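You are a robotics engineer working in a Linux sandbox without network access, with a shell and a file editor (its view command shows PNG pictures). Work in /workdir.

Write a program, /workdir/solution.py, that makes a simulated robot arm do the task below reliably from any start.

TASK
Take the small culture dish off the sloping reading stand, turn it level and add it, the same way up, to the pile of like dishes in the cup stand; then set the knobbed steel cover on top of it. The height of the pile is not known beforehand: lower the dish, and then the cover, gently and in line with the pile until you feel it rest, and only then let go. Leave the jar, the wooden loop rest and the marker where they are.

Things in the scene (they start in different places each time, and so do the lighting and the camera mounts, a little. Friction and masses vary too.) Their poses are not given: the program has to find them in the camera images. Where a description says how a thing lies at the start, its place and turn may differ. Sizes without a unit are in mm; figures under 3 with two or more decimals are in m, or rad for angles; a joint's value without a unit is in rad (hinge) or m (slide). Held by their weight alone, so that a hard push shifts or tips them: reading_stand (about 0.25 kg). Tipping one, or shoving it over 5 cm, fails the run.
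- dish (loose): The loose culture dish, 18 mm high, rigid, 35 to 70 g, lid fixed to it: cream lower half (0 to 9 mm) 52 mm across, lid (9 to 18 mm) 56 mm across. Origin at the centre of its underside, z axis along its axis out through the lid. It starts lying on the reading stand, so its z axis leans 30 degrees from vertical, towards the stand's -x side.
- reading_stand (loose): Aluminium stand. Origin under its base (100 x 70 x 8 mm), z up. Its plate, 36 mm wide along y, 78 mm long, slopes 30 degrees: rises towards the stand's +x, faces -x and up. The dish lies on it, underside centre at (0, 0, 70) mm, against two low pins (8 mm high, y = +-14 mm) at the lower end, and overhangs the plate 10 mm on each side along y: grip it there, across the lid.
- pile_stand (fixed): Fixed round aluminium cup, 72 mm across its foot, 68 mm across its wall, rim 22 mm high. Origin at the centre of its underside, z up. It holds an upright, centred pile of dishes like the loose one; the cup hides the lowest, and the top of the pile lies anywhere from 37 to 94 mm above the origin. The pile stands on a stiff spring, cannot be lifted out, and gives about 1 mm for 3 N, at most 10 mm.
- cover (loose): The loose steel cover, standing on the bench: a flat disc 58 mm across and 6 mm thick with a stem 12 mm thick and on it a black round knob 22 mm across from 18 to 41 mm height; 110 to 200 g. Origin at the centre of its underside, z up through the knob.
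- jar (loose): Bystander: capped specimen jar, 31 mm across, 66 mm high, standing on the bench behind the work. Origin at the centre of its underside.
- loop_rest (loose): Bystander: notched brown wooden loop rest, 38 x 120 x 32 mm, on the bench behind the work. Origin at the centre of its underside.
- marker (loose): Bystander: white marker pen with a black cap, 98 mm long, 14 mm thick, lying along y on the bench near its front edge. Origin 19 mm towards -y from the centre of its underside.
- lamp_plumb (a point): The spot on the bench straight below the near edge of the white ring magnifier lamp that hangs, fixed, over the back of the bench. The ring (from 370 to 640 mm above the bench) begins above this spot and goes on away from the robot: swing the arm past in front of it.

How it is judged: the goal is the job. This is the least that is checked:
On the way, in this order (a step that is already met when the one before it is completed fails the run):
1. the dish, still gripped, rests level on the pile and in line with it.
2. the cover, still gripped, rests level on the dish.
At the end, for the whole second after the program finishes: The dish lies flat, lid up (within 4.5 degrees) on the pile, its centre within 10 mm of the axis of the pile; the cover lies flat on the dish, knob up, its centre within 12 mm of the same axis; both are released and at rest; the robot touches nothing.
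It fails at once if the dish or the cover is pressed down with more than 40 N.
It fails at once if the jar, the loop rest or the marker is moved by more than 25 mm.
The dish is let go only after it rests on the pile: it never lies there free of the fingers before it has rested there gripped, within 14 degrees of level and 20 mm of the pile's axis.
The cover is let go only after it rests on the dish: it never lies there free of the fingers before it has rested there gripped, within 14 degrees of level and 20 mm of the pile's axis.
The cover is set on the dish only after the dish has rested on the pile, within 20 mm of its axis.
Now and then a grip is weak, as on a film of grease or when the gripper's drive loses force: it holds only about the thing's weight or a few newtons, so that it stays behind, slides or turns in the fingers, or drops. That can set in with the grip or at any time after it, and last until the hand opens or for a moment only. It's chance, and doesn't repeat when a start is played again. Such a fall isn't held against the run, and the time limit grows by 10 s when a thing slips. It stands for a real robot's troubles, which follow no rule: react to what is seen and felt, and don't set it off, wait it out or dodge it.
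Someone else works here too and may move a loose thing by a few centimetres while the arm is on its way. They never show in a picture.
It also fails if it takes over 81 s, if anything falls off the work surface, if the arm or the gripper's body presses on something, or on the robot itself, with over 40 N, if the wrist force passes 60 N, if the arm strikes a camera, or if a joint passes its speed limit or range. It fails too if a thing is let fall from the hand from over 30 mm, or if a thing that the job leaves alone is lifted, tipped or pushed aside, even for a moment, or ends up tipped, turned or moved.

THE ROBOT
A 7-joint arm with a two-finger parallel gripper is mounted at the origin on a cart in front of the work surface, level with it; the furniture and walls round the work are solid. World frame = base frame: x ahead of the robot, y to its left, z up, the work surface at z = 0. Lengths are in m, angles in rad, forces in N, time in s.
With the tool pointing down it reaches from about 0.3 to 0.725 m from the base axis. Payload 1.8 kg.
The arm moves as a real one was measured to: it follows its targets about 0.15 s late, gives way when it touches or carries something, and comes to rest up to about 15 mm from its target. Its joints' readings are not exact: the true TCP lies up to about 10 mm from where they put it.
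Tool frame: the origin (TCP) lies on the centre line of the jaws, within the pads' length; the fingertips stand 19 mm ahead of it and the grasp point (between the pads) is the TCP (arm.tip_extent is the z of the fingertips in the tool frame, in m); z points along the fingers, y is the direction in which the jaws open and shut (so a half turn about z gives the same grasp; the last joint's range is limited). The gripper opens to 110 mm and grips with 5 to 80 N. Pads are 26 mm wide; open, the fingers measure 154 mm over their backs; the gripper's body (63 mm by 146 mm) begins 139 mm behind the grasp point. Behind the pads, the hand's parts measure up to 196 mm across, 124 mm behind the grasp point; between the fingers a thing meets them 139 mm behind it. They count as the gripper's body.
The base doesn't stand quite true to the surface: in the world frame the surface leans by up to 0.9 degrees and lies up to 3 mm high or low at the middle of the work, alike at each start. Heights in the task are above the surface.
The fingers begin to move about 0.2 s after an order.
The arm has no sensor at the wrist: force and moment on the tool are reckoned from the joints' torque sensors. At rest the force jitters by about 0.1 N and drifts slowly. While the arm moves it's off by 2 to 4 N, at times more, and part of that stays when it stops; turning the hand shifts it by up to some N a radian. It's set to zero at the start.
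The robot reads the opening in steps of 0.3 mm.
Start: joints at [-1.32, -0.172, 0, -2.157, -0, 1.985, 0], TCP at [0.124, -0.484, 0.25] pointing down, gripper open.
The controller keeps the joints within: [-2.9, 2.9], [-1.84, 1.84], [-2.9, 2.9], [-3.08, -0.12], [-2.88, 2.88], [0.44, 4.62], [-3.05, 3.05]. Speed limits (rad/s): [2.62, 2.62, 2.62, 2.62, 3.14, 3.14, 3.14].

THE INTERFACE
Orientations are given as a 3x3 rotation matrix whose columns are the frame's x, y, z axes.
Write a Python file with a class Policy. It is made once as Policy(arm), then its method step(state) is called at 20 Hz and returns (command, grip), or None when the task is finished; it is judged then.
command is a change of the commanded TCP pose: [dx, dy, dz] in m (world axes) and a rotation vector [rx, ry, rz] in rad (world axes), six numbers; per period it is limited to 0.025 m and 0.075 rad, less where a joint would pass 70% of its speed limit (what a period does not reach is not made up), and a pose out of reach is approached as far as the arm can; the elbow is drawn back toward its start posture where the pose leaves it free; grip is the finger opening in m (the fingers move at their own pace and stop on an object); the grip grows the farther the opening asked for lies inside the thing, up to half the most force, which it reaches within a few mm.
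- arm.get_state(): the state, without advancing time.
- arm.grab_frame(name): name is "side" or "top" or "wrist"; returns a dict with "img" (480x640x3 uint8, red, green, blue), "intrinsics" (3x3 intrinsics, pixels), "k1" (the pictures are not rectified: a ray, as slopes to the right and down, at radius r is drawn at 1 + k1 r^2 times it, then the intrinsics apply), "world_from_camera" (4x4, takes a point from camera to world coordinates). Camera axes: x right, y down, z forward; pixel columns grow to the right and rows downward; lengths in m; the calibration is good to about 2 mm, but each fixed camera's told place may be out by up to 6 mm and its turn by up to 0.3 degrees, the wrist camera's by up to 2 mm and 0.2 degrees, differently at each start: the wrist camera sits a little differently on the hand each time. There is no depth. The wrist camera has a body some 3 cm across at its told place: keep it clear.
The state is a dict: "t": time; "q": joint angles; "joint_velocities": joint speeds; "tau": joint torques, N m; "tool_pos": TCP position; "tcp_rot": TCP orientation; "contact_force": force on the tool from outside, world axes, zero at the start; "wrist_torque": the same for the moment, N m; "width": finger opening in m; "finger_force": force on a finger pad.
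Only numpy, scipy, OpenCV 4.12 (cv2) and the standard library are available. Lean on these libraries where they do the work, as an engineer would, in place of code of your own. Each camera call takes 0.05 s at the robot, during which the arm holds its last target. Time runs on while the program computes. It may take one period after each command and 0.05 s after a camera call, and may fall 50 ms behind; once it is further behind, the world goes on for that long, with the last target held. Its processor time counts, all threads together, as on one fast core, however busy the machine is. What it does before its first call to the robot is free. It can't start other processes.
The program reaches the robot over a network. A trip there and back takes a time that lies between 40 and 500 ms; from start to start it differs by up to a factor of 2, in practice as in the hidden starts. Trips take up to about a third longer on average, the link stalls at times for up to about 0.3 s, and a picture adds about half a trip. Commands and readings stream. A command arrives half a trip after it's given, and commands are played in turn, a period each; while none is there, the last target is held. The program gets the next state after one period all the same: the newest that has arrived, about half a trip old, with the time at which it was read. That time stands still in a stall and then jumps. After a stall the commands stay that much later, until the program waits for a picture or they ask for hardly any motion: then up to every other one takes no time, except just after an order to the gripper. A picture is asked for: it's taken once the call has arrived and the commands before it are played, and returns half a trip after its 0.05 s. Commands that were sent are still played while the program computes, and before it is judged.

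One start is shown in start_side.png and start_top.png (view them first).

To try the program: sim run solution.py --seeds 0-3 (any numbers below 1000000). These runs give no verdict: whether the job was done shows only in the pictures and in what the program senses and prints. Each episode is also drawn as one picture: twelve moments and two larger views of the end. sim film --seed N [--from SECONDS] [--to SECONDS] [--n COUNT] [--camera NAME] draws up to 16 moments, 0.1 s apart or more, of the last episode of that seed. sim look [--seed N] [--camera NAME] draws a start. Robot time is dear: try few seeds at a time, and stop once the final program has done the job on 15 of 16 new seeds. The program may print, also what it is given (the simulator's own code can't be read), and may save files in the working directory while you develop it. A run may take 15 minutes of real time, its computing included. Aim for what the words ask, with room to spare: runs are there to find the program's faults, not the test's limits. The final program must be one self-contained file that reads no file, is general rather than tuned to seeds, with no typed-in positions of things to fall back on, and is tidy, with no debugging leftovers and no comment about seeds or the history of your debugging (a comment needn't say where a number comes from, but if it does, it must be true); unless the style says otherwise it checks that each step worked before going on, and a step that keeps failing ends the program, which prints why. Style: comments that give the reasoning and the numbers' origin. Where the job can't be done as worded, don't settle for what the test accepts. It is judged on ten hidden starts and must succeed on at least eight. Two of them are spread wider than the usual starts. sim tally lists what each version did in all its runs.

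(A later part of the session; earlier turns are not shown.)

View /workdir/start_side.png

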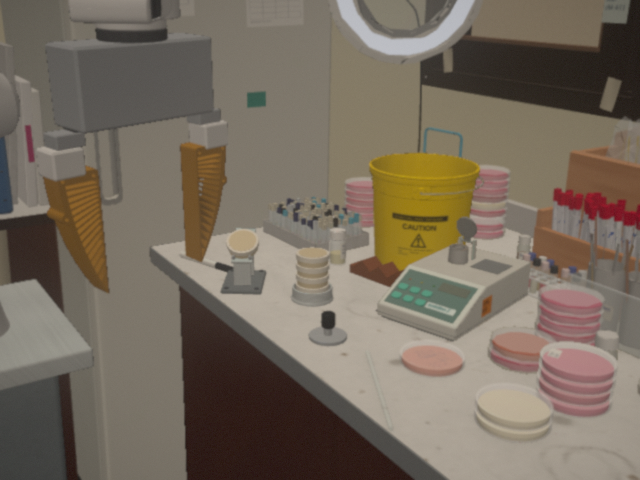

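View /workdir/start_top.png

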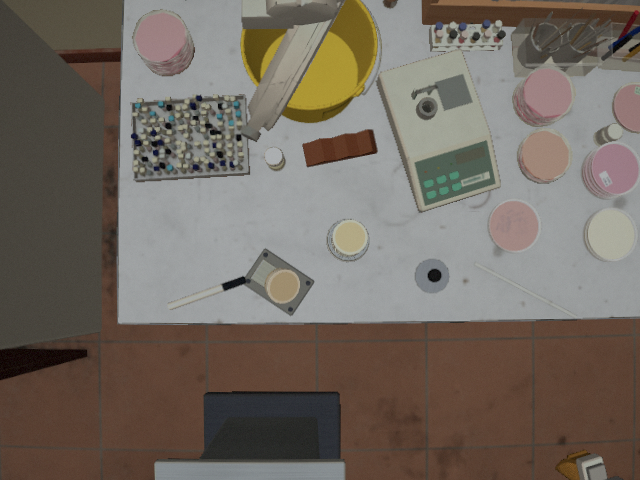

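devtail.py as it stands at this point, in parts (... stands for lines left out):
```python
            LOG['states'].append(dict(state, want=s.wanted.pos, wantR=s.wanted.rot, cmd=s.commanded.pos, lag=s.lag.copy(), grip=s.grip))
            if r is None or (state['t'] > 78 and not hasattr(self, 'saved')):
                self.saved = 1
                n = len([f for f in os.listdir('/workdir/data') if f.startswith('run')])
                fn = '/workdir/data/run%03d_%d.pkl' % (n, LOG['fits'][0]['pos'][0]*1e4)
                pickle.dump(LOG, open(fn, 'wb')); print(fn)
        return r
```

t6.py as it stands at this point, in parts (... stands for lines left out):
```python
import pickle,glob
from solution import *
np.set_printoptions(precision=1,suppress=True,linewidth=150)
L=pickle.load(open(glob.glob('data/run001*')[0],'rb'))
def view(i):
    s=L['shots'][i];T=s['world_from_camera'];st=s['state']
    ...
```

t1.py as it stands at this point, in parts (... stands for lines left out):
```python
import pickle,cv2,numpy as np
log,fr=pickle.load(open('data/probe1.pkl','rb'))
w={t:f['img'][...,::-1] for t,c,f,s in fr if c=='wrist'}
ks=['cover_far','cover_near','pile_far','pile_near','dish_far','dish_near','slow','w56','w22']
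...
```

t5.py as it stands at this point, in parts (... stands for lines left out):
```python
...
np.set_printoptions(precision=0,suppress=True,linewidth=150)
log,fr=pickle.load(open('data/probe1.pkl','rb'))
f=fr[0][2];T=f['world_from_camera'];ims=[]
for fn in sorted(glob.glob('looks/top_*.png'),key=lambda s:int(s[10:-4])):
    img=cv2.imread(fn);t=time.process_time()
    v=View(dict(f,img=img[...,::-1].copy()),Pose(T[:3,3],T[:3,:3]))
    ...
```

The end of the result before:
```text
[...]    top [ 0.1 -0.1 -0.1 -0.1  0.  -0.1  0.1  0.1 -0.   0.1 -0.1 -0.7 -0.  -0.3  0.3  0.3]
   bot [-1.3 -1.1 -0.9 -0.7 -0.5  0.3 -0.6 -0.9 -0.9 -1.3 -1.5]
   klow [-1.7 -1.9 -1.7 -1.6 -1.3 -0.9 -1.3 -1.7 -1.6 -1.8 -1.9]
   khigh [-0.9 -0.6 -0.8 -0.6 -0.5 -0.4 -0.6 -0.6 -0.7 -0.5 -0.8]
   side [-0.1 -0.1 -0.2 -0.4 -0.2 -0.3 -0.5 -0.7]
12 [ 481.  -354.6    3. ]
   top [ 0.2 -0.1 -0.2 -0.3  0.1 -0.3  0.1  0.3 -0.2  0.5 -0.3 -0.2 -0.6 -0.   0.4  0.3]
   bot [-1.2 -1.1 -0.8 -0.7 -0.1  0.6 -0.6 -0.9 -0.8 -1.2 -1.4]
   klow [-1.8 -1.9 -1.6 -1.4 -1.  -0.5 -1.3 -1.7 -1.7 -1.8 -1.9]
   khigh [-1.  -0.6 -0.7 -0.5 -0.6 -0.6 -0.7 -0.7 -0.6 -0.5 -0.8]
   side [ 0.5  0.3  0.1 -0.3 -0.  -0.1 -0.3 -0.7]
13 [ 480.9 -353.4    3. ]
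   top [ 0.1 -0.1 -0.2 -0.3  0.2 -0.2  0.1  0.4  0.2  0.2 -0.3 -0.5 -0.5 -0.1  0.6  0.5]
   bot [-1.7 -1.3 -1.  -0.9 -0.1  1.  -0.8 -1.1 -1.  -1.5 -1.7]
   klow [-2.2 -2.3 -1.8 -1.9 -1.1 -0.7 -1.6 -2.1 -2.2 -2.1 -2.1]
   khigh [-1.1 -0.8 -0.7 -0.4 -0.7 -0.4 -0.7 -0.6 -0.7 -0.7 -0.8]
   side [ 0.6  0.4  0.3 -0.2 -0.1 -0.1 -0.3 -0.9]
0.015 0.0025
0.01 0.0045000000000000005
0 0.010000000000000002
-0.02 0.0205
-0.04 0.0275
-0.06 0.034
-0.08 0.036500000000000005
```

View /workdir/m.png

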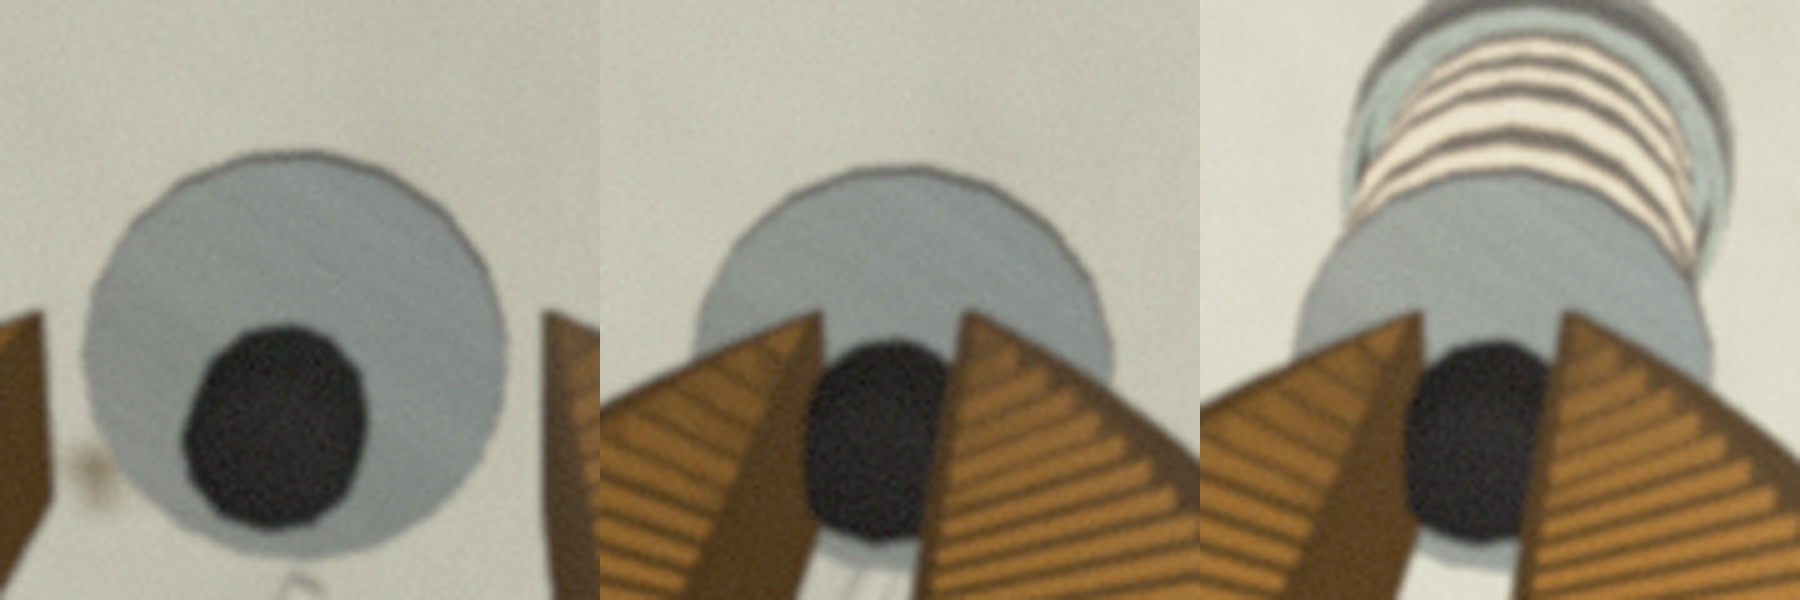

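```bash
cd /workdir; cat > solution.py <<'E'
"""Move a culture dish from its sloping stand onto the pile, then set the cover on it.

Seeing: every thing has a small model of its edges. The top camera says roughly where the
things are. The wrist camera then measures each one again from close to the posture that
will work on it, so the error of the joint readings is the same in the picture as in the
move, and cancels.

Acting: the job is a generator that yields once per control period. A step that fails its
check raises Setback; the load is then looked for afresh and the transfer starts over.
"""
from collections import deque
from typing import NamedTuple

import cv2
import numpy as np
from scipy.optimize import least_squares
from scipy.spatial.transform import Rotation

PERIOD = 0.05
UP = np.array([0.0, 0.0, 1.0])


# ------------------------------------------------------------------ geometry

def turn(vector):
    return Rotation.from_rotvec(vector).as_matrix()


class Pose(NamedTuple):
    pos: np.ndarray = np.zeros(3)
    rot: np.ndarray = np.eye(3)

    def __matmul__(self, other):
        return Pose(self.pos + self.rot @ other.pos, self.rot @ other.rot)

    def inverse(self):
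        return Pose(-self.rot.T @ self.pos, self.rot.T)

    def apply(self, points):
        return points @ self.rot.T + self.pos

    def shifted(self, shift):
        return Pose(self.pos + shift, self.rot)

    def plus(self, change):
        """This pose after a shift and a turn about its origin, both in world axes."""
        return Pose(self.pos + change[:3], turn(change[3:]) @ self.rot)

    def minus(self, other):
        """The change that takes the other pose to this one."""
        return np.r_[self.pos - other.pos, Rotation.from_matrix(self.rot @ other.rot.T).as_rotvec()]

    def distance(self, other):
        return np.linalg.norm(self.pos - other.pos)

    def offset(self, other):
        """Distance as seen from above."""
        return np.linalg.norm((self.pos - other.pos)[:2])

    def angle(self, other):
        return np.linalg.norm(self.minus(other)[3:])

    @property
    def axis(self):
        return self.rot[:, 2]

    @property
    def lean(self):
        return np.arccos(np.clip(self.rot[2, 2], -1, 1))


def headed(axis, heading):
    """A frame with this z axis whose x axis points as nearly as it can along the heading."""
    y = np.cross(axis, [np.cos(heading), np.sin(heading), 0.0])
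    y /= np.linalg.norm(y)
    return np.column_stack([np.cross(y, axis), y, axis])


def sloping(lean, heading):
    """A frame whose x axis climbs at this angle along the heading."""
    return turn(UP * heading) @ turn([0, -lean, 0])


def grid(xs, ys, zs):
    return np.stack(np.meshgrid(xs, ys, zs), axis=-1).reshape(-1, 3)


def span(half, step):
    count = round(half / step)
    return np.arange(-count, count + 1) * step


# -------------------------------------------------------------------- models

class Shape:
    """Edge points, and the convex solids that can hide edges.

    An edge is three vectors: its point, its direction, and a wall normal. The edge does not
    count while that wall faces the camera; a zero normal means that it always counts.
    A solid is (normals, offsets), with normals @ p < offsets inside.
    """

    def __init__(self, edges=(), solids=()):
        self.edges = np.reshape(edges, (-1, 3, 3))
        self.solids = list(solids)

    def __add__(self, other):
        return Shape(np.vstack([self.edges, other.edges]), self.solids + other.solids)

    def at(self, pose):
        pos, rot = pose
        edges = self.edges @ rot.T
        edges[:, 0] += pos
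        return Shape(edges, [(n @ rot.T, d + n @ (rot.T @ pos)) for n, d in self.solids])

    def hides(self, eye, points):
        """Which sight lines cross a solid. Solids shrink 0.1 mm, so that their own edges show."""
        hidden = np.zeros(len(points), bool)
        for normals, offsets in self.solids:
            rate = (points - eye) @ normals.T
            rate[np.abs(rate) < 1e-9] = 1e-9
            crossing = (offsets - 1e-4 - normals @ eye) / rate
            enter = np.where(rate < 0, crossing, 0.0).max(axis=1)
            leave = np.where(rate > 0, crossing, 1.0).min(axis=1)
            hidden |= enter < np.minimum(leave, 1.0)
        return hidden


def spokes(count):
    angle = np.arange(count) * 2 * np.pi / count
    return np.c_[np.cos(angle), np.sin(angle), np.zeros(count)]


def ring(radius, z, count=48, far_side_only=False):
    out = spokes(count)
    return Shape(np.stack([radius * out + z * UP, np.cross(UP, out), out * far_side_only], axis=1))


def lines(*corners, step=0.004):
    edges = []
    for a, b in zip(np.array(corners[:-1], float), np.array(corners[1:], float)):
        length = np.linalg.norm(b - a)
        count = round(length / step)
        edges += [(a + (i + 0.5) / count * (b - a), (b - a) / length, np.zeros(3)) for i in range(count)]
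    return Shape(edges)


def rod(radius, low, high):
    return Shape(solids=[(np.vstack([spokes(48), UP, -UP]), np.r_[np.full(48, radius), high, -low])])


def block(low, high):
    return Shape(solids=[(np.vstack([np.eye(3), -np.eye(3)]), np.r_[high, np.negative(low)])])


def silhouette(radius, low, high, count):
    """A cylinder of one colour, which shows only its outline."""
    return ring(radius, low, count) + ring(radius, high, count, True) + rod(radius, low, high)


# Sizes are the task's unless marked as measured. Each model has its origin at the centre of
# the circle that is easiest to spot from above (its "key"): a lid, or the top of the disc.
DISH_HEIGHT = 0.018
INNER_RADIUS = 0.0238       # of the coloured disc inside a lid's pale rim; measured in pictures
LID_KEY = ring(0.028, 0, 24) + ring(INNER_RADIUS, 0, 24)
LID = ring(0.028, 0) + ring(INNER_RADIUS, 0)
DISH_SHAPE = (LID + ring(0.028, -0.009, 24) + rod(0.028, -0.009, 0)
              + ring(0.026, -DISH_HEIGHT, 24) + rod(0.026, -DISH_HEIGHT, -0.009))

SLOPE = np.radians(30)
SEAT = Pose(0.070 * UP, sloping(SLOPE, 0)) @ Pose(DISH_HEIGHT * UP)     # the lid on the stand


def stand_shape():
    """The stand in the frame of the lid that lies on it.

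    Measured in pictures: the base's centre is 5 mm towards +x from the stand's origin, and
    the plate ends 47 mm up the slope from the dish's centre.
    """
    corners = [(-0.045, -0.035), (0.055, -0.035), (0.055, 0.035), (-0.045, 0.035), (-0.045, -0.035)]
    base = (lines(*[(*c, 0.008) for c in corners]) + lines(*[(*c, 0.0) for c in corners])
            + block((-0.045, -0.035, 0), (0.055, 0.035, 0.008)))
    z = -DISH_HEIGHT
    plate = (lines((0.022, -0.018, z), (0.047, -0.018, z), (0.047, 0.018, z), (0.022, 0.018, z))
             + block((-0.031, -0.018, z - 0.004), (0.047, 0.018, z)))
    return base.at(SEAT.inverse()) + plate


STAND = stand_shape()
LOADED_STAND = LID + rod(0.028, -0.009, 0) + STAND


def pile_shape(height):
    cup = ring(0.034, 0.022) + ring(0.036, 0) + rod(0.034, 0, 0.022)
    return LID + rod(0.028, 0.022 - height, 0) + cup.at(Pose(-height * UP))


PILE_HEIGHTS = np.arange(0.034, 0.098, 0.003)       # 37 to 94 mm, and one step beyond each end
PILES = [pile_shape(height) for height in PILE_HEIGHTS]

# The knob's ends are rounded, so its outline is that of a smaller cylinder (measured).
COVER_KEY = ring(0.029, 0, 32)
COVER_SHAPE = silhouette(0.029, -0.006, 0, 64) + silhouette(0.0104, 0.015, 0.032, 32)


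def finger_shape(width, tip):
    """The fingers in the tool frame: the pads' clearest edges, and the wedges behind them."""
    shape = Shape()
    for side in (-1, 1):
        y = side * width / 2
        shape += lines((0.013, y, tip), (-0.013, y, tip), step=0.001)
        shape += lines((-0.013, y, tip), (-0.013, y, tip - 0.05), step=0.002)
        # Measured: a finger thickens by 0.55 mm per mm from its tip, up to 37 mm.
        normals = np.array([(1, 0, 0), (-1, 0, 0), UP, -UP, (0, -side, 0), (0, side, 0), (0, side, 0.55)])
        offsets = [0.013, 0.013, tip, 0.12, -width / 2, width / 2 + 0.037, width / 2 + 0.55 * tip + 0.002]
        shape += Shape(solids=[(normals, np.array(offsets))])
    return shape


class Load(NamedTuple):
    name: str
    key: Shape
    shape: Shape
    thickness: float    # from the underside up to the model's origin
    width: float        # across the part that is gripped
    opening: float      # of the jaws on the way in and out
    tips: float         # height of the fingertips over the underside when gripped
    slack: float        # how far the hand may be off when it closes
    storey: float       # height of its place over the top of the pile as first found


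# The dish's fingertips end half-way down its lower half: the pads cover the whole lid and yet
# clear the pile. The cover's end at the foot of the knob, above the 14 mm marker.
DISH = Load("dish", LID_KEY, DISH_SHAPE, DISH_HEIGHT, 0.056, 0.082, 0.0045, 0.002, 0.0)
COVER = Load("cover", COVER_KEY, COVER_SHAPE, 0.006, 0.022, 0.064, 0.018, 0.003, DISH_HEIGHT)


# -------------------------------------------------------------------- vision

class Sighting(NamedTuple):
    shape: Shape
    pose: Pose
    quality: float      # share of the model's visible edge points that lie on a picture edge


NOTHING = Sighting(Shape(), Pose(), 0.0)
GOOD_FIT = 0.55
SURE_FIT = 0.7


class View:
    """One picture, prepared for matching models to its edges."""

    def __init__(self, shot, camera, hiders=Shape()):
        self.lens = np.float32(shot["intrinsics"])
        self.k1 = np.float32(shot["k1"])
        self.eye, self.rot = camera
        self.hiders = hiders
        self.image = cv2.GaussianBlur(np.float32(shot["img"]), (0, 0), 0.7)
        self.gx = cv2.Sobel(self.image, -1, 1, 0, scale=1 / 8)
        self.gy = cv2.Sobel(self.image, -1, 0, 1, scale=1 / 8)
        # Colours and lighting change, so only an edge's direction is kept: a complex number at
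        # twice its angle, of length about 1 for any edge well above the noise (2 levels a pixel).
        xx, xy, yy = (cv2.transform(a * b, np.ones((1, 3)))
                      for a, b in ((self.gx, self.gx), (self.gx, self.gy), (self.gy, self.gy)))
        contrast = 0.5 * (xx + yy + cv2.GaussianBlur(xx + yy, (0, 0), 2.0))
        self.field = (xx - yy + 2j * xy) / (contrast + 2.0 ** 2)
        self.field[[0, -1]] = self.field[:, [0, -1]] = 0    # points outside the picture land here

    def pixels(self, x, y, z):
        x, y = x / z, y / z
        stretch = 1 + self.k1 * (x * x + y * y)
        return (self.lens[0, 0] * x * stretch + self.lens[0, 2],
                self.lens[1, 1] * y * stretch + self.lens[1, 2])

    def project(self, points):
        return np.stack(self.pixels(*((points - self.eye) @ self.rot).T), axis=-1)

    def cells(self, u, v):
        rows, cols = self.field.shape
        return np.int32(np.clip(v + 0.5, 0, rows - 1)), np.int32(np.clip(u + 0.5, 0, cols - 1))

    def outline(self, shape, hiders):
        """The visible edge points of a placed shape, their pixels and their normals in the picture."""
        points, _, walls = shape.edges.transpose(1, 0, 2)
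        seen = ((walls * (self.eye - points)).sum(axis=1) <= 0) & ~(shape + hiders).hides(self.eye, points)
        points, directions, _ = shape.edges[seen].transpose(1, 0, 2)
        pixels = self.project(points)
        along = self.project(points + 1e-3 * directions) - pixels
        return points, pixels, along[:, ::-1] * [1, -1] / (np.linalg.norm(along, axis=1)[:, None] + 1e-9)

    def scan(self, shape, shifts, hiders):
        """How well a placed shape lines up with the picture's edges after each shift."""
        points, _, normals = self.outline(shape, hiders)
        points = np.float32((points - self.eye) @ self.rot)
        wanted = np.complex64((normals[:, 0] - 1j * normals[:, 1]) ** 2)
        scores = []
        # Small batches stay in the processor's cache.
        for batch in np.array_split(np.float32(shifts @ self.rot), 1 + len(shifts) * len(points) // 12000):
            u, v = self.pixels(*(batch[:, None, i] + points[None, :, i] for i in range(3)))
            scores.append((self.field[self.cells(u, v)] * wanted).real.sum(axis=1))
        # A mostly hidden model must not win on the strength of a few points.
        return np.concatenate(scores) / max(len(points), len(shape.edges) / 3)

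    def peaks(self, keys, spots, count):
        """The spots where any of the keys matches best, at least 8 pixels apart."""
        centre = spots.mean(axis=0)
        score = np.max([self.scan(key.at(Pose(centre)), spots - centre, Shape()) for key in keys], axis=0)
        pixels = self.project(spots)
        for _ in range(count):
            best = score.argmax()
            yield spots[best]
            score[np.linalg.norm(pixels - pixels[best], axis=1) < 8] = -1

    def match(self, spot, variants):
        """Score, shape and pose of the best (shape, rotation) within 2 pixels and 2 % of a spot's range."""
        ray = spot - self.eye
        pixel = np.linalg.norm(ray) / self.lens[0, 0]
        sideways = grid(span(2 * pixel, pixel), span(2 * pixel, pixel), 0)
        shifts = (sideways[:, None] + np.outer([-0.02, 0, 0.02], ray)).reshape(-1, 3)
        scores = np.array([self.scan(shape.at(Pose(spot, rot)), shifts, self.hiders)
                           for shape, rot in variants])
        variant, shift = np.unravel_index(scores.argmax(), scores.shape)
        shape, rot = variants[variant]
        return scores.max(), shape, Pose(spot + shifts[shift], rot)

    def nearest_edges(self, pixels, normals, reach):
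        """Sub-pixel distance along each normal to the nearest clear edge, and a weight (0: none)."""
        steps = span(reach + 0.25, 0.25)
        u, v = (np.float32(pixels[:, None, i] + steps * normals[:, None, i]) for i in range(2))
        gx, gy = (cv2.remap(g, u, v, cv2.INTER_CUBIC) for g in (self.gx, self.gy))
        slope = np.linalg.norm(gx * normals[:, None, :1] + gy * normals[:, None, 1:], axis=2)
        before, here, after = slope[:, :-2], slope[:, 1:-1], slope[:, 2:]
        clarity = np.where((here > before) & (here >= after) & (here > 2.0), np.minimum(here / 6.0, 1), 0)
        best = np.arange(len(pixels)), (clarity * np.exp(-0.5 * (steps[1:-1] / reach) ** 2)).argmax(axis=1)
        bend = np.minimum(before - 2 * here + after, -1e-6)
        return (steps[1:-1] + 0.125 * (before - after) / bend)[best], clarity[best]

    def fit(self, shape, guess, tilt, twist=0.1):
        """Pull a model onto the nearby edges; tilt and twist say how unsure the guess's turn is."""
        spread = np.array([0.01, 0.01, 0.01, tilt, tilt, twist])
        pose = guess
        for reach in (2.5, 2.0, 1.5, 1.5):
            points, pixels, normals = self.outline(shape.at(pose), self.hiders)
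            if len(points) < 20:
                return NOTHING
            offsets, weights = self.nearest_edges(pixels, normals, reach)
            nudges = (d[:3] + np.cross(d[3:], points - pose.pos) for d in np.diag(0.01 * spread))
            rates = np.stack([((self.project(points + nudge) - pixels) * normals).sum(axis=1) / 0.01
                              for nudge in nudges], axis=1)
            matrix = np.vstack([rates * weights[:, None], np.eye(6)])
            wanted = np.r_[offsets * weights, guess.minus(pose) / spread]
            step = least_squares(lambda x: matrix @ x - wanted, np.zeros(6), lambda x: matrix,
                                 loss="soft_l1", f_scale=0.2, ftol=1e-4).x
            pose = pose.plus(step * spread)
        return Sighting(shape, pose, np.mean((weights > 0) & (np.abs(offsets - rates @ step) < 0.7)))

    def find(self, keys, variants, spots, count, tilt):
        """Scan the spots with the keys, try every variant at the best few, and fit the winner."""
        matches = [self.match(spot, variants) for spot in self.peaks(keys, spots, count)]
        _, shape, pose = max(matches, key=lambda match: match[0])
        return self.fit(shape, pose, tilt)

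    def at_height(self, sighting, z):
        """Slide a sighting along its line of sight to a known height."""
        ray = sighting.pose.pos - self.eye
        return sighting._replace(pose=Pose(self.eye + ray * (z - self.eye[2]) / ray[2], sighting.pose.rot))


# The hand works with its camera to the robot's left. The last joint then stays well inside its
# range all over the bench, and the camera is turned away from the lamp.
HEADING = np.pi / 2
LEVEL = headed(UP, HEADING)
FLIP = np.diag([1.0, -1.0, -1.0])       # from a thing's frame to that of the hand above it
NEAREST, FARTHEST = 0.3, 0.725          # the arm's reach with the tool pointing down


def survey(view):
    """Rough sightings of the dish, the pile and the cover, from anywhere within reach."""
    spots = grid(np.arange(NEAREST, FARTHEST, 0.0025), span(FARTHEST, 0.0025), 0)
    spots = spots[np.hypot(spots[:, 0], spots[:, 1]) < FARTHEST]
    tilt = 0.003    # too far away to see a tilt: take the things to stand upright

    rots = [sloping(SLOPE, heading) for heading in np.radians(np.arange(0, 360, 7.5))]
    keys = [LID_KEY.at(Pose(rot=rot)) for rot in rots[:24:6]]
    dish = view.find(keys, [(LOADED_STAND, rot) for rot in rots], spots + SEAT.pos[2] * UP, 4, tilt)
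    pile = view.find([LID_KEY], [(shape, LEVEL) for shape in PILES], spots + PILE_HEIGHTS.mean() * UP, 4, tilt)
    cover = view.find([COVER_KEY], [(COVER_SHAPE, LEVEL)], spots + COVER.thickness * UP, 12, tilt)
    for name, found in (("dish", dish), ("pile", pile), ("cover", cover)):
        if found.quality < 0.35:    # lenient: the wrist camera will check each of them
            raise GiveUp(f"the {name} cannot be found in the top picture")
    return (view.at_height(dish, SEAT.pos[2]), view.at_height(pile, PILE_HEIGHTS[PILES.index(pile.shape)]),
            view.at_height(cover, COVER.thickness))


def refind(view, load, sighting, reach):
    """The load within reach of an earlier sighting of it; the stand may also have been turned."""
    shape, pose, _ = sighting
    twists = span(0.42, 0.06) if shape is LOADED_STAND and reach > 0.02 else [0.0]
    spots = pose.pos + grid(span(reach, 0.002), span(reach, 0.002), span(0.012, 0.012))
    found = view.find([load.key.at(Pose(rot=pose.rot))],
                      [(shape, turn(UP * twist) @ pose.rot) for twist in twists], spots, 3, 0.02)
    # An empty stand still matches much of the model, so the lid has to show by itself too.
    if shape is LOADED_STAND and view.fit(LID, found.pose, 0.003).quality < GOOD_FIT:
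        return NOTHING
    return found


# -------------------------------------------------------------------- motion

class Setback(Exception):
    """A step went wrong in a way that another try may cure."""


class GiveUp(Exception):
    """The job cannot be finished."""


class Servo:
    """Steers the measured tool pose onto a wanted one.

    Friction makes the arm trail its command by several mm, much like backlash. That lag is
    learnt by integration while the arm moves slowly, and is taken off the command.
    """

    def __init__(self, state, trip):
        self.state = state
        self.fresh = True
        self.wanted = self.commanded = self.tool
        # Periods until a command shows in the state: the trip, the arm's 0.15 s, and one period.
        self.delay = round((trip + 0.2) / PERIOD)
        self.history = deque([self.wanted] * (self.delay + 1), self.delay + 1)
        self.lag = np.zeros(6)
        self.learning = np.ones(6)      # set to 0 in contact, where the lag would wind up
        self.grip = 0.11

    @property
    def tool(self):
        return Pose(self.state["tool_pos"], self.state["tcp_rot"])

    @property
    def force(self):
        return self.state["contact_force"]

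    @property
    def width(self):
        return self.state["width"]

    def sense(self, state):
        self.fresh = state["t"] > self.state["t"]       # time stands still while the link stalls
        self.state = state

    def command(self):
        window = len(self.history) * PERIOD
        if (self.wanted.distance(self.history[0]) > 0.04 * window
                or self.wanted.angle(self.history[0]) > 0.15 * window):
            self.lag *= 0.97        # a fast move loads the joints anew
        elif self.fresh:
            # Tiny errors are left alone: chasing them would only drag joints through their slack.
            error = self.tool.minus(self.history[-self.delay])
            ignored = np.repeat([0.0003, 0.002], 3)
            # A gain of 0.55 / delay leaves this loop about 60 degrees of phase margin.
            self.lag += 0.55 / self.delay * self.learning * (error - np.clip(error, -ignored, ignored))
        change = self.wanted.plus(-self.lag).minus(self.commanded)
        # Stay inside the limits per period, so that no part of a command is lost.
        change /= max(1.0, np.linalg.norm(change[:3]) / 0.024, np.linalg.norm(change[3:]) / 0.072)
        self.commanded = self.commanded.plus(change)
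        self.history.append(self.wanted)
        return change

    def reverse(self):
        """Prepare to go back up. Friction changes sign; unprepared, the hand swerves some 13 mm."""
        self.lag = -self.lag
        self.learning[:] = 1

    def wait(self, seconds=0.0):
        """Let the commands given so far show in the state, and then this much time pass."""
        for _ in range(self.delay + round(seconds / PERIOD)):
            yield
            while not self.fresh:
                yield

    def glide(self, *poses, speed=0.45):
        """Pass through the poses. Each leg is eased in and out and overlaps the next."""
        origin = self.wanted
        legs, end, previous = [], 0.0, 0.0
        for a, b in zip((origin, *poses), poses):
            length, angle = a.distance(b), a.angle(b)
            # Easing peaks at 1.5 times the mean speed; also keep to 1.3 rad/s and 1 m/s^2.
            duration = max(1.5 * length / speed, 1.5 * angle / 1.3, np.sqrt(6 * length), PERIOD)
            start = end - 0.35 * min(duration, previous)
            legs.append((start, duration, b.minus(a)))
            end, previous = start + duration, duration
        for t in np.arange(PERIOD, end + PERIOD, PERIOD):
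            self.wanted = origin
            for start, duration, change in legs:
                u = np.clip((t - start) / duration, 0, 1)
                self.wanted = self.wanted.plus(u * u * (3 - 2 * u) * change)
            yield

    def settle(self, tolerance):
        """Wait up to a second for the tool to be still and near the wanted pose."""
        yield from self.wait()
        for _ in range(round(1.0 / PERIOD)):
            before = self.tool
            yield
            if (self.fresh and self.tool.distance(before) < 0.008 * PERIOD
                    and self.tool.distance(self.wanted) < tolerance
                    and self.tool.angle(self.wanted) < 10 * tolerance):
                return


# ------------------------------------------------------------------- the job

TRIES = 5
STAND_TOP = 0.10        # the upper rim of the dish on the stand: 70 + 18 cos 30 + 28 sin 30 mm
LANE = 0.5              # crossings stay inside the middle of the reach, in front of the lamp
SQUEEZE = 0.014         # asked for inside a load; at the full 40 N the pads give about 5 mm


class Policy:
    def __init__(self, arm):
        self.arm = arm
        self.tip = arm.tip_extent
        self.servo = None
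        self.mount = None                   # the wrist camera's told pose in the tool frame
        self.camera_error = np.zeros(3)     # of its told place, in the tool frame
        self.pile = self.stand = None       # sightings
        self.job = self.run()

    def step(self, state):
        if self.servo:
            self.servo.sense(state)
        try:
            next(self.job)
        except StopIteration:
            return None
        except GiveUp as why:
            print(f"Stopped: {why}.")
            return None
        return self.servo.command(), self.servo.grip

    def run(self):
        self.stand, self.pile, cover = survey(self.start())
        yield from self.measure_pile()
        yield from self.transfer(DISH, self.stand)
        yield from self.transfer(COVER, cover)
        print("Done: the dish and the cover are on the pile.")

    def start(self):
        """Learn the camera's mount and the link's delay; return the top picture."""
        first = self.arm.get_state()["t"]
        _, camera = self.shoot("wrist")
        second = self.arm.get_state()["t"]
        top = self.shoot("top")
        state = self.arm.get_state()
        # A picture takes 0.05 s and one and a half trips. The quicker of two discounts a stall.
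        trip = (min(second - first, state["t"] - second) - 0.05) / 1.5
        self.servo = Servo(state, np.clip(trip, 0.04, 0.5))
        self.mount = self.servo.tool.inverse() @ camera
        return View(*top)

    def transfer(self, load, sighting):
        for _ in range(TRIES):
            try:
                if sighting is None:
                    sighting = yield from self.search(load)
                sighting = yield from self.approach(load, sighting)
                held = yield from self.lift(load, sighting)
                yield from self.set_down(load, held)
                yield from self.confirm(load)
                return
            except Setback as why:
                print(f"At {self.servo.state['t']:.1f} s: {why}.")
                sighting = None
        raise GiveUp(f"the {load.name} is not on the pile after {TRIES} tries")

    # ---- where things belong

    def place_of(self, load):
        """The load's pose when it lies in its place on the pile."""
        top = self.pile.pose
        return Pose(top.pos + (load.storey + load.thickness) * top.axis, headed(top.axis, HEADING))

    def grasp_of(self, load, pose, standoff=0.0):
        """The tool's pose for a grasp, or a standoff back from it along the load's axis."""
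        # Of the two equal grasps, take the one 25 degrees right to 155 degrees left of the arm's
        # own direction: the last joint reaches it, and can turn on from it to HEADING.
        usual = np.arctan2(pose.pos[1], pose.pos[0]) + np.radians(65)
        if pose.rot[:2, 0] @ [np.cos(usual), np.sin(usual)] < 0:
            pose = pose @ Pose(rot=turn(np.pi * UP))
        return pose @ Pose(UP * (load.tips - load.thickness + self.tip + standoff), FLIP)

    def resting_pose(self, load, held):
        """The tool's pose when the load, held as given, lies in its place."""
        x = held.rot[0]     # the tool's x axis in the load's frame: keep it along HEADING
        return self.place_of(load) @ (held @ Pose(rot=turn(UP * np.arctan2(x[1], x[0])))).inverse()

    # ---- looking

    def shoot(self, name):
        shot = self.arm.grab_frame(name)
        matrix = shot["world_from_camera"]
        return shot, Pose(matrix[:3, 3], matrix[:3, :3])

    def look(self):
        """A wrist picture, and the tool's pose when it was taken."""
        shot, camera = self.shoot("wrist")
        tool = camera @ self.mount.inverse()
        fingers = finger_shape(self.servo.width, self.tip).at(tool)
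        return View(shot, camera.shifted(-tool.rot @ self.camera_error), fingers), tool

    def calibrate(self, view, tool):
        """Correct the camera's told place (out by up to 2 mm) from where the pads appear."""
        found = view.fit(finger_shape(self.servo.width, self.tip), tool, 1e-3, 1e-3)
        if found.quality > SURE_FIT and found.pose.distance(tool) < 0.004:
            error = found.pose.pos - tool.pos
            self.camera_error = self.camera_error + tool.rot.T @ error
            view.eye = view.eye - error

    def measure_pile(self):
        """Find the pile's top from just above it, while no load is in the way of the camera."""
        # The first look is from a height that clears the tallest pile.
        yield from self.travel(Pose(np.r_[self.pile.pose.pos[:2], PILE_HEIGHTS[-1] + 0.05], LEVEL @ FLIP))
        reach, depth = 0.045, 0.075
        for _ in range(4):
            yield from self.servo.settle(0.008)
            view, tool = self.look()
            self.calibrate(view, tool)
            spots = self.pile.pose.pos + grid(span(reach, 0.002), span(reach, 0.002), span(depth, 0.0125))
            found = view.find([LID_KEY], [(shape, LEVEL) for shape in PILES], spots, 2, 0.02)
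            if found.quality > GOOD_FIT:
                self.pile = found
                hover = Pose(found.pose.pos + 0.045 * UP, LEVEL @ FLIP)
                if hover.distance(tool) < 0.02:
                    return
                reach, depth = 0.012, 0.0125
                yield from self.servo.glide(hover)
        raise GiveUp("the pile cannot be made out from close by")

    def track(self, load, sighting, reach):
        found = refind(self.look()[0], load, sighting, reach)
        if found.quality < GOOD_FIT:
            raise Setback(f"the {load.name} is not where it was expected")
        if found.shape is LOADED_STAND:
            self.stand = found
        return found

    def held_pose(self, load, expected):
        """The load's pose in the tool frame. Between flat pads it can slide, and turn about y."""
        view, tool = self.look()
        guess = tool @ expected
        found = view.fit(load.shape, guess, 0.02)
        if found.quality < SURE_FIT:
            rots = [turn(tool.rot[:, 1] * angle) @ guess.rot for angle in span(0.6, 0.1)]
            spots = guess.pos + grid(span(0.012, 0.001), span(0.001, 0.001), span(0.021, 0.003)) @ tool.rot.T
            other = view.find([load.key.at(Pose(rot=rot)) for rot in rots[::3]],
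                              [(load.shape, rot) for rot in rots], spots, 3, 0.05)
            if other.quality > found.quality + 0.1:
                found = other
        # The fingers feel the load, so an unclear picture is no reason to let go of it.
        return tool.inverse() @ found.pose if found.quality > GOOD_FIT else expected

    def search(self, load):
        """Look for a load that was lost: below the hand first, then further along the bench."""
        servo = self.servo
        lost = servo.tool
        yield from self.open(0.11 if lost.pos[2] > self.cruise(self.tip) else load.opening)
        for shift in (0.0, -0.15, 0.15):
            yield from self.travel(Pose(np.array([min(lost.pos[0], LANE), lost.pos[1] + shift,
                                                  self.cruise(self.tip) + 0.015]), LEVEL @ FLIP))
            yield from self.open(0.11)
            view, tool = self.look()
            if load is DISH:
                found = refind(view, load, self.stand, 0.07)
                if found.quality > SURE_FIT:
                    return found
            found = self.find_loose(view, load, tool)
            if found.quality > GOOD_FIT:
                return found._replace(pose=self.facing_room(view, load, found.pose))
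        raise GiveUp(f"the {load.name} is not to be seen lying right side up")

    def find_loose(self, view, load, tool):
        """The load right side up on the bench, propped on something, or on the pile or the stand."""
        top = self.pile.pose
        bench = top.pos[2] - PILE_HEIGHTS[PILES.index(self.pile.shape)]
        place = self.place_of(load)
        on_bench = np.r_[tool.pos[:2], bench + load.thickness] + grid(
            span(0.14, 0.0025), span(0.22, 0.0025), [0.0, 0.015])
        nearby = grid(span(0.04, 0.002), span(0.04, 0.002), span(0.01, 0.01))
        headings = np.radians(np.arange(0, 360, 30))
        rots = [LEVEL] + [sloping(lean, heading) for lean in (0.26, 0.52) for heading in headings]
        keys = [load.key.at(Pose(rot=rot)) for rot in [LEVEL] + rots[13:19:2]]
        best, best_merit = NOTHING, 0.0
        for spots, count in ((on_bench, 5), (place.pos + nearby, 2), (self.stand.pose.pos + nearby, 1)):
            for spot in view.peaks(keys, spots, count):
                # A circle looks alike at two tilts, so lying flat gets the benefit of the doubt.
                for variants, handicap in ((rots[:1], 0.0), (rots[1:], 0.1)):
                    _, shape, pose = view.match(spot, [(load.shape, rot) for rot in variants])
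                    found = view.fit(shape, pose, 0.05)
                    in_pile = found.pose.offset(top) < 0.05 and found.pose.pos[2] < place.pos[2] - 0.009
                    if found.quality - handicap > best_merit and not in_pile:
                        best, best_merit = found, found.quality - handicap
        return best

    def facing_room(self, view, load, pose):
        """Turn a round load's frame so that the jaws come down where there is room for them."""
        if pose.lean > 0.15:    # propped up: hold the jaws level, as on the stand
            return Pose(pose.pos, headed(pose.axis, np.arctan2(-pose.axis[1], -pose.axis[0])))
        poses = [Pose(pose.pos, headed(pose.axis, HEADING + angle)) for angle in span(np.pi / 2, np.pi / 12)]
        outwards = load.opening / 2 + np.arange(-0.004, 0.02, 0.002)
        footprint = grid(span(0.018, 0.002), np.r_[outwards, -outwards], self.tip)
        probes = np.array([self.grasp_of(load, p).apply(footprint) for p in poses])
        points = probes.reshape(-1, 3)
        # The stand and the pile are known solids; anything else shows as edges or an odd colour.
        known = STAND.at(self.stand.pose) + self.pile.shape.at(self.pile.pose)
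        cells = view.cells(*view.project(points).T)
        colour = np.linalg.norm(view.image[cells] - np.median(view.image[cells], axis=0), axis=1)
        clutter = np.abs(view.field[cells]) + np.minimum(colour / 50, 1)
        clutter[view.hiders.hides(view.eye, points)] = 0.4      # behind our own fingers: unknown
        cost = (clutter + 5 * known.hides(pose.pos + 10 * UP, points)).reshape(len(poses), -1).mean(axis=1)
        return poses[np.argmin(cost + 0.05 * np.abs(span(np.pi / 2, np.pi / 12)))]

    # ---- moving

    def cruise(self, hang):
        """Tool height at which what hangs this far below it clears the work by 30 mm."""
        return max(STAND_TOP, self.pile.pose.pos[2] + DISH_HEIGHT) + 0.03 + hang

    def travel(self, goal, load=None):
        """Up, across and down. Ending on a descent leaves the joints loaded for going further down."""
        start = self.servo.wanted
        height = self.cruise(self.tip + (load.tips if load else 0))
        rise = start.shifted(UP * max(height - start.pos[2], 0))
        over = goal.shifted(-0.025 * goal.axis)
        over = over.shifted(UP * max(height - over.pos[2], 0))
        lane = [p.shifted([min(LANE - p.pos[0], 0), 0, 0]) for p in (rise, over) if rise.offset(over) > 0.06]
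        yield from self.servo.glide(rise, *lane, over, goal, speed=0.3 if load else 0.45)

    def holding(self, load, motion):
        """Run a motion for as long as the load keeps the fingers apart."""
        for _ in motion:
            if self.servo.width < load.width - SQUEEZE + 0.002:
                raise Setback(f"the {load.name} slipped out of the fingers")
            yield

    def unobstructed(self, motion):
        """Run a motion, but back off at 8 N: twice the force reading's usual error on the move."""
        servo = self.servo
        before = servo.force
        for _ in motion:
            if (before - servo.force) @ servo.tool.axis > 8:
                servo.wanted = servo.tool
                servo.reverse()
                yield from servo.glide(servo.wanted.shifted(-0.02 * servo.wanted.axis))
                raise Setback("the fingers met something on the way in")
            yield

    def open(self, opening):
        self.servo.grip = opening
        yield from self.servo.wait(0.15)
        for _ in range(round(2.0 / PERIOD)):
            if self.servo.width > opening - 0.004:
                return
            yield
        raise GiveUp("the fingers do not open")

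    def release(self, load):
        """Ease the pads off first, so that they do not flick the load."""
        for opening in np.arange(load.width - 0.006, load.width + 0.004, 0.002):
            self.servo.grip = opening
            yield
        yield from self.open(load.opening)
        self.servo.reverse()

    def approach(self, load, sighting):
        """Bring the open jaws round the load, looking again at each stage: it may get moved."""
        servo = self.servo
        servo.grip = load.opening
        yield from self.travel(self.grasp_of(load, sighting.pose, 0.065))
        yield from servo.settle(0.012)
        # Top camera and arm may disagree by 25 mm, on top of a move of a few centimetres.
        sighting = self.track(load, sighting, 0.08)
        for _ in range(3):
            # Here the fingertips are still 9 mm or more above the load.
            yield from self.unobstructed(servo.glide(self.grasp_of(load, sighting.pose, 0.032), speed=0.15))
            yield from servo.settle(0.004)
            before, sighting = sighting, self.track(load, sighting, 0.06)
            if sighting.pose.distance(before.pose) < 0.006:
                break
        else:
            raise Setback(f"the {load.name} does not stay put")
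        for _ in range(3):
            yield from self.unobstructed(servo.glide(self.grasp_of(load, sighting.pose), speed=0.05))
            yield from self.unobstructed(servo.settle(0.7 * load.slack))
            sighting = self.track(load, sighting, 0.01)
            if self.grasp_of(load, sighting.pose).distance(servo.tool) < load.slack:
                return sighting
        raise Setback(f"the fingers cannot be lined up with the {load.name}")

    def lift(self, load, sighting):
        """Grip and raise the load, make sure that it came along, and return its pose in the hand."""
        servo = self.servo
        servo.learning[:] = 0
        gripped = servo.tool.inverse() @ sighting.pose
        for opening in np.linspace(load.width + 0.006, load.width - SQUEEZE, 11):   # 40 mm/s
            servo.grip = opening
            yield
        yield from servo.wait(0.1)
        if not -0.010 < servo.width - load.width < 0.003 or servo.state["finger_force"] < 20:
            yield from self.release(load)
            raise Setback(f"the grip on the {load.name} is not firm")

        # Straight up: that leads away from the stand's pins, and a load that slips falls back
        # into the place it came from.
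        servo.reverse()
        yield from self.holding(load, servo.glide(servo.wanted.shifted(0.02 * UP)))
        yield from self.holding(load, servo.wait())
        held = self.held_pose(load, gripped)
        if held.distance(gripped) > 0.005 or held.angle(gripped) > 0.15 or servo.state["finger_force"] < 20:
            servo.reverse()
            yield from self.holding(load, servo.glide(sighting.pose @ held.inverse(), speed=0.05))
            yield from self.holding(load, servo.wait())
            yield from self.release(load)
            raise Setback(f"the {load.name} was sliding in the fingers, and is put back")

        # A load picked up at the stand's foot may lie under the plate: draw it clear first.
        away = (sighting.pose.pos - self.stand.pose.pos) * [1, 1, 0]
        if sighting.pose.pos[2] < self.stand.pose.pos[2] - 0.04 and np.linalg.norm(away) < 0.08:
            clear = servo.wanted.shifted(away * (0.08 / np.linalg.norm(away) - 1))
            yield from self.holding(load, servo.glide(clear))
        return held

    def set_down(self, load, held):
        servo = self.servo
        # Stop 20 mm short, which is about as far as a load can have slid down and still be held.
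        yield from self.holding(load, self.travel(self.resting_pose(load, held).shifted(0.02 * UP), load))
        yield from self.holding(load, servo.settle(0.005))
        held = self.held_pose(load, held)
        rest = self.resting_pose(load, held)
        yield from self.holding(load, servo.glide(rest.shifted(0.011 * UP), speed=0.03))
        yield from self.holding(load, servo.settle(0.003))
        for depth in (0.006, 0.012):
            if (yield from self.touch_down(load, rest, depth)):
                break
            # A weak grip passes on little force, but the pile then pushes the load up the pads.
            if held.pos[2] - self.held_pose(load, held).pos[2] > 0.003:
                break
        else:
            raise GiveUp(f"nothing is felt under the {load.name} where the pile was seen")
        yield from self.release(load)
        yield from servo.glide(servo.wanted.shifted(0.035 * UP))

    def touch_down(self, load, rest, depth):
        """Sink at 8 mm/s until the pile pushes back (True) or to this depth below rest (False)."""
        servo = self.servo
        servo.learning[2] = 0
        free = deque([servo.force[2]], 20)      # the reading with nothing under the load
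        while servo.tool.pos[2] > rest.pos[2] - depth and servo.wanted.pos[2] > rest.pos[2] - depth - 0.02:
            early = servo.tool.pos[2] > rest.pos[2] + 0.005
            if early:
                free.append(servo.force[2])
            # The reading wanders by about 1 N at this speed. Ask for more where no contact is due.
            needed = np.median(free) + (6.0 if early else 3.0)
            if servo.force[2] > needed:
                servo.learning[:] = 0
                yield from self.holding(load, servo.wait(0.2))
                if servo.force[2] > needed:     # it lasts with the arm still, so it is real
                    return True
            if servo.fresh:
                servo.wanted = servo.wanted.shifted(-0.008 * PERIOD * UP)
            yield from self.holding(load, [None])
        yield from self.holding(load, servo.wait())
        return False

    def confirm(self, load):
        """Check that the released load lies flat and well inside the 10 mm that the task allows."""
        yield from self.servo.settle(0.012)
        place = self.place_of(load)
        found = self.track(load, Sighting(load.shape, place, 1.0), 0.02).pose
        if found.offset(place) > 0.007 or abs(found.pos[2] - place.pos[2]) > 0.009 or found.lean > 0.12:
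            raise Setback(f"the {load.name} does not lie in line with the pile")
E
cat > devtail.py <<'E'

# ---------------- dev logging
import pickle, os, time
np.set_printoptions(precision=1, suppress=True, linewidth=170)
_P = Policy
LOG = dict(states=[], fits=[], shots=[])
_fit = View.fit
def _logged_fit(self, shape, guess, *a, **k):
    r = _fit(self, shape, guess, *a, **k)
    pts, px, _ = self.outline(r.shape.at(r.pose), self.hiders)
    LOG['fits'].append(dict(shot=len(LOG['shots'])-1, px=px, pos=r.pose.pos, rot=r.pose.rot, q=r.quality, n=len(shape.edges), t=LOG['states'][-1]['t'] if LOG['states'] else 0))
    return r
View.fit = _logged_fit
def _qs(): return [round(float(f['q']),2) for f in LOG['fits'] if f['shot']==len(LOG['shots'])-1]
class Policy(_P):
    def shoot(self, name):
        shot, cam = _P.shoot(self, name)
        LOG['shots'].append(dict(shot, name=name, state=self.servo.state if self.servo else None, err=self.camera_error.copy(), pile=self.pile and (tuple(self.pile.pose), PILES.index(self.pile.shape)), stand=self.stand and tuple(self.stand.pose)))
        return shot, cam
    def note(self, *a): print('%5.1f' % self.servo.state['t'], *a)
    def measure_pile(self):
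        self.note('top pile', self.pile.pose.pos*1e3, 'q', _qs(), 'delay', self.servo.delay)
        yield from _P.measure_pile(self); self.note('pile', self.pile.pose.pos*1e3, np.degrees(self.pile.pose.axis[:2]), _qs(), 'cal', self.camera_error*1e3)
    def track(self, load, s, *a, **k):
        try: r = _P.track(self, load, s, *a, **k)
        except Setback: self.note('track failed', _qs()); raise
        self.note('track', load.name, r.pose.pos*1e3, 'd', (r.pose.pos-s.pose.pos)*1e3, 'lean %.1f' % (np.degrees(r.pose.lean)), _qs(), 'servo', self.servo.tool.minus(self.servo.wanted)[:3]*1e3)
        return r
    def search(self, load):
        r = yield from _P.search(self, load)
        self.note('search', r.pose.pos*1e3, 'lean %.1f q %.2f head %.0f' % (np.degrees(r.pose.lean), r.quality, np.degrees(np.arctan2(r.pose.rot[1,0], r.pose.rot[0,0]))), _qs())
        return r
    def held_pose(self, load, e):
        r = _P.held_pose(self, load, e)
        self.note('held', r.pos*1e3, np.degrees(r.axis[:2]), _qs(), 'd %.1f w %.1f ff %.1f' % (r.distance(e)*1e3, self.servo.state['width']*1e3, self.servo.state['finger_force']))
        return r
    def touch_down(self, load, rest, *a):
        f0 = self.servo.force
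        r = yield from _P.touch_down(self, load, rest, *a)
        self.note('touch', r, (self.servo.tool.pos-rest.pos)*1e3, 'dF', self.servo.force-f0)
        return r
    def step(self, state):
        r = None
        try:
            r = _P.step(self, state)
        finally:
            s = self.servo
            LOG['states'].append(dict(state, want=s.wanted.pos, wantR=s.wanted.rot, cmd=s.commanded.pos, lag=s.lag.copy(), grip=s.grip))
            if r is None or (state['t'] > 78 and not hasattr(self, 'saved')):
                self.saved = 1
                n = len([f for f in os.listdir('/workdir/data') if f.startswith('run')])
                fn = '/workdir/data/run%03d_%d.pkl' % (n, LOG['fits'][0]['pos'][0]*1e4)
                pickle.dump(LOG, open(fn, 'wb')); print(fn)
        return r
E
cat > t7.py <<'E'
import pickle,glob,time
from solution import *
np.set_printoptions(precision=1,suppress=True,linewidth=150)
L=pickle.load(open(glob.glob('data/run001*')[0],'rb'))
def view(i):
    s=L['shots'][i];T=s['world_from_camera'];st=s['state'];tool=Pose(st['tool_pos'],st['tcp_rot'])
    return View(s,Pose(T[:3,3]-st['tcp_rot']@s['err'],T[:3,:3]),finger_shape(st['width'],.019).at(tool)),tool
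for r,lo,hi,d in [(.0104,.015,.032,-.006),(.0104,.0165,.0315,-.006),(.0106,.017,.031,-.0055),(.0106,.018,.032,-.005)]:
  sh=silhouette(0.029, d, 0, 64) + silhouette(r,lo,hi, 32);print(r,lo,hi,d)
  for i in (11,12,13,14):
    v,tool=view(i);f=[f for f in L['fits'] if f['shot']==i][-1]
    s=v.fit(sh,Pose(f['pos'],LEVEL),.02);print(i,s.pose.pos*1e3,np.degrees(s.pose.axis[:2]),round(s.quality,2))
  h=tool.inverse()@s.pose;print(h.pos*1e3,np.degrees(h.axis[:2]))
  for i in (15,16,17):
    v,tool=view(i);s=v.fit(sh,tool@h,.02);h2=tool.inverse()@s.pose;print(i,h2.pos*1e3,np.degrees(h2.axis[:2]),round(s.quality,2))
for i in (7,8,9):
    v,tool=view(i);s=v.fit(DISH_SHAPE,tool@Pose(UP*.0055,FLIP),.02);h2=tool.inverse()@s.pose;print(i,h2.pos*1e3,np.degrees(h2.axis[:2]),round(s.quality,2))
log,fr=pickle.load(open('data/probe1.pkl','rb'))
f=fr[0][2];T=f['world_from_camera']
for fn in sorted(glob.glob('looks/top_*.png'),key=lambda s:int(s[10:-4])):
    img=cv2.imread(fn);t=time.process_time()
    r=survey(View(dict(f,img=img[...,::-1].copy()),Pose(T[:3,3],T[:3,:3])))
    print(fn,[(s.pose.pos[:2]*1e3,round(float(s.quality),2)) for s in r],round(time.process_time()-t,2))
E
OMP_NUM_THREADS=1 python3 t7.py
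```

```text
0.0104 0.015 0.032 -0.006
11 [ 481.1 -357.     0.2] [-0.5 -0.1] 0.98
12 [ 480.6 -355.9    0.3] [-0.7 -0.1] 0.99
13 [ 480.6 -354.8    0.3] [-0.7 -0.1] 0.99
14 [ 480.7 -354.9    0.4] [-0.7 -0.1] 1.0
[-1.3 -0.2 33.6] [-0.1  0. ]
15 [-1.2 -0.7 32.6] [-0.1  0.1] 0.98
16 [-2.  -0.4 34.8] [-0.1 -0. ] 0.93
17 [-1.5 -0.1 35.3] [-1.4 -1. ] 0.57
0.0104 0.0165 0.0315 -0.006
11 [ 481.2 -356.8    0.8] [-0.5 -0.1] 0.98
12 [ 480.6 -355.7    0.7] [-0.7 -0.1] 0.99
13 [ 480.6 -354.6    0.8] [-0.7 -0.2] 0.99
14 [ 480.7 -354.7    0.8] [-0.6 -0.1] 0.98
[-1.1 -0.1 33.2] [-0.2  0. ]
15 [-1.  -0.7 32.2] [-0. -0.] 0.95
16 [-1.9 -0.4 34.3] [-0.1 -0.2] 0.88
17 [ 0.2 -0.3 32.1] [-2.2 -0.1] 0.73
0.0106 0.017 0.031 -0.0055
11 [ 481.2 -356.7    0.8] [-0.5 -0.1] 0.98
12 [ 480.6 -355.7    0.7] [-0.7 -0.1] 0.99
13 [ 480.6 -354.6    0.9] [-0.8 -0.2] 1.0
14 [ 480.7 -354.6    0.9] [-0.7 -0.2] 0.99
[-1.1 -0.1 33.1] [-0.2 -0.1]
15 [-0.9 -0.6 31.9] [-0.1 -0.1] 1.0
16 [-1.7 -0.3 34. ] [-0.2 -0.1] 0.89
17 [ 0.2 -0.2 31.9] [-2.3 -0. ] 0.71
0.0106 0.018 0.032 -0.005
11 [ 481.2 -356.7    0.8] [-0.4  0.4] 0.98
12 [ 480.7 -355.6    0.6] [-0.6  0.4] 1.0
13 [ 480.7 -354.5    0.7] [-0.6  0.4] 1.0
14 [ 480.7 -354.6    0.8] [-0.6  0.4] 1.0
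[-1.  -0.1 33.3] [0.4 0.1]
15 [-0.8 -0.6 32. ] [0.5 0.1] 1.0
16 [-1.6 -0.3 34.2] [0.4 0.1] 0.89
17 [ 0.2 -0.2 32.2] [-1.6  0.1] 0.71
7 [ 0.8 -0.5  3.4] [0.4 0.7] 0.93
8 [-0.  -0.   4.8] [0.4 0.6] 0.92
9 [ 0.3 -0.4  4.6] [0.4 0.3] 0.94
looks/top_3.png [(array([ 446. , -145.8]), 0.9), (array([529.9,  14.3]), 0.81), (array([ 432. , -324.3]), 1.0)] 1.69
looks/top_4.png [(array([451.1, 136.5]), 0.96), (array([ 537.8, -134.2]), 0.62), (array([ 424.2, -233.1]), 1.0)] 1.31
looks/top_5.png [(array([ 475.9, -215.7]), 0.72), (array([425. ,  68.4]), 0.63), (array([ 433.8, -312.6]), 1.0)] 1.07
looks/top_6.png [(array([501.5,  -1.8]), 0.93), (array([ 509.7, -142.9]), 0.63), (array([ 416.3, -225.6]), 1.0)] 0.84
looks/top_7.png [(array([515.3, -44. ]), 0.72), (array([457.6,  82.5]), 0.85), (array([ 496.2, -247.9]), 0.97)] 0.97
looks/top_8.png [(array([446.4,  47.1]), 0.92), (array([ 490., -160.]), 0.72), (array([ 418.6, -283.2]), 0.96)] 0.77
looks/top_9.png [(array([ 467.2, -122.6]), 0.81), (array([505.3,  38.6]), 0.63), (array([ 467. , -278.1]), 0.98)] 0.78
looks/top_10.png [(array([447.6,  82.8]), 0.98), (array([ 483.8, -161.1]), 0.77), (array([ 459.2, -260. ]), 1.0)] 0.78
looks/top_11.png [(array([453.6,  17.4]), 0.89), (array([ 433.8, -131. ]), 0.63), (array([ 421.9, -269.5]), 0.92)] 0.78
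looks/top_12.png [(array([532.9, -77.4]), 0.92), (array([472.5, 108.7]), 0.62), (array([ 430.8, -211.7]), 1.0)] 0.84
looks/top_13.png [(array([474.6, -84.1]), 1.0), (array([512.6,  87.6]), 0.86), (array([ 470.2, -240.1]), 1.0)] 1.09
looks/top_14.png [(array([ 429.2, -103.5]), 0.99), (array([478.9,  58.9]), 0.85), (array([ 395.2, -351.6]), 1.0)] 0.86
looks/top_15.png [(array([ 485.2, -117.9]), 0.84), (array([457.1,  49.2]), 0.71), (array([ 429.4, -260. ]), 1.0)] 0.89
looks/top_16.png [(array([ 513.7, -167.7]), 0.89), (array([454.4, 109. ]), 0.69), (array([ 446. , -271.9]), 1.0)] 0.74
looks/top_17.png [(array([508.3, -16.8]), 1.0), (array([ 472.8, -168.5]), 0.67), (array([ 476.5, -272.8]), 1.0)] 0.74
looks/top_18.png [(array([ 461.9, -142. ]), 0.98), (array([450.7, 119.3]), 0.92), (array([ 476.4, -324.9]), 0.96)] 0.81
looks/top_19.png [(array([ 506.5, -157.7]), 0.97), (array([490.1,  95.5]), 0.9), (array([ 445.3, -305. ]), 1.0)] 0.8
looks/top_20.png [(array([ 517.2, -117.7]), 0.96), (array([523.5,  20. ]), 0.66), (array([ 422.1, -307.6]), 0.99)] 0.8
looks/top_21.png [(array([486.5,  56. ]), 0.87), (array([515.3, -94. ]), 0.66), (array([ 429.3, -225.8]), 1.0)] 0.8
looks/top_22.png [(array([ 494.7, -156.2]), 0.73), (array([456.6,  45.9]), 0.72), (array([ 421.3, -332.2]), 1.0)] 0.75
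```

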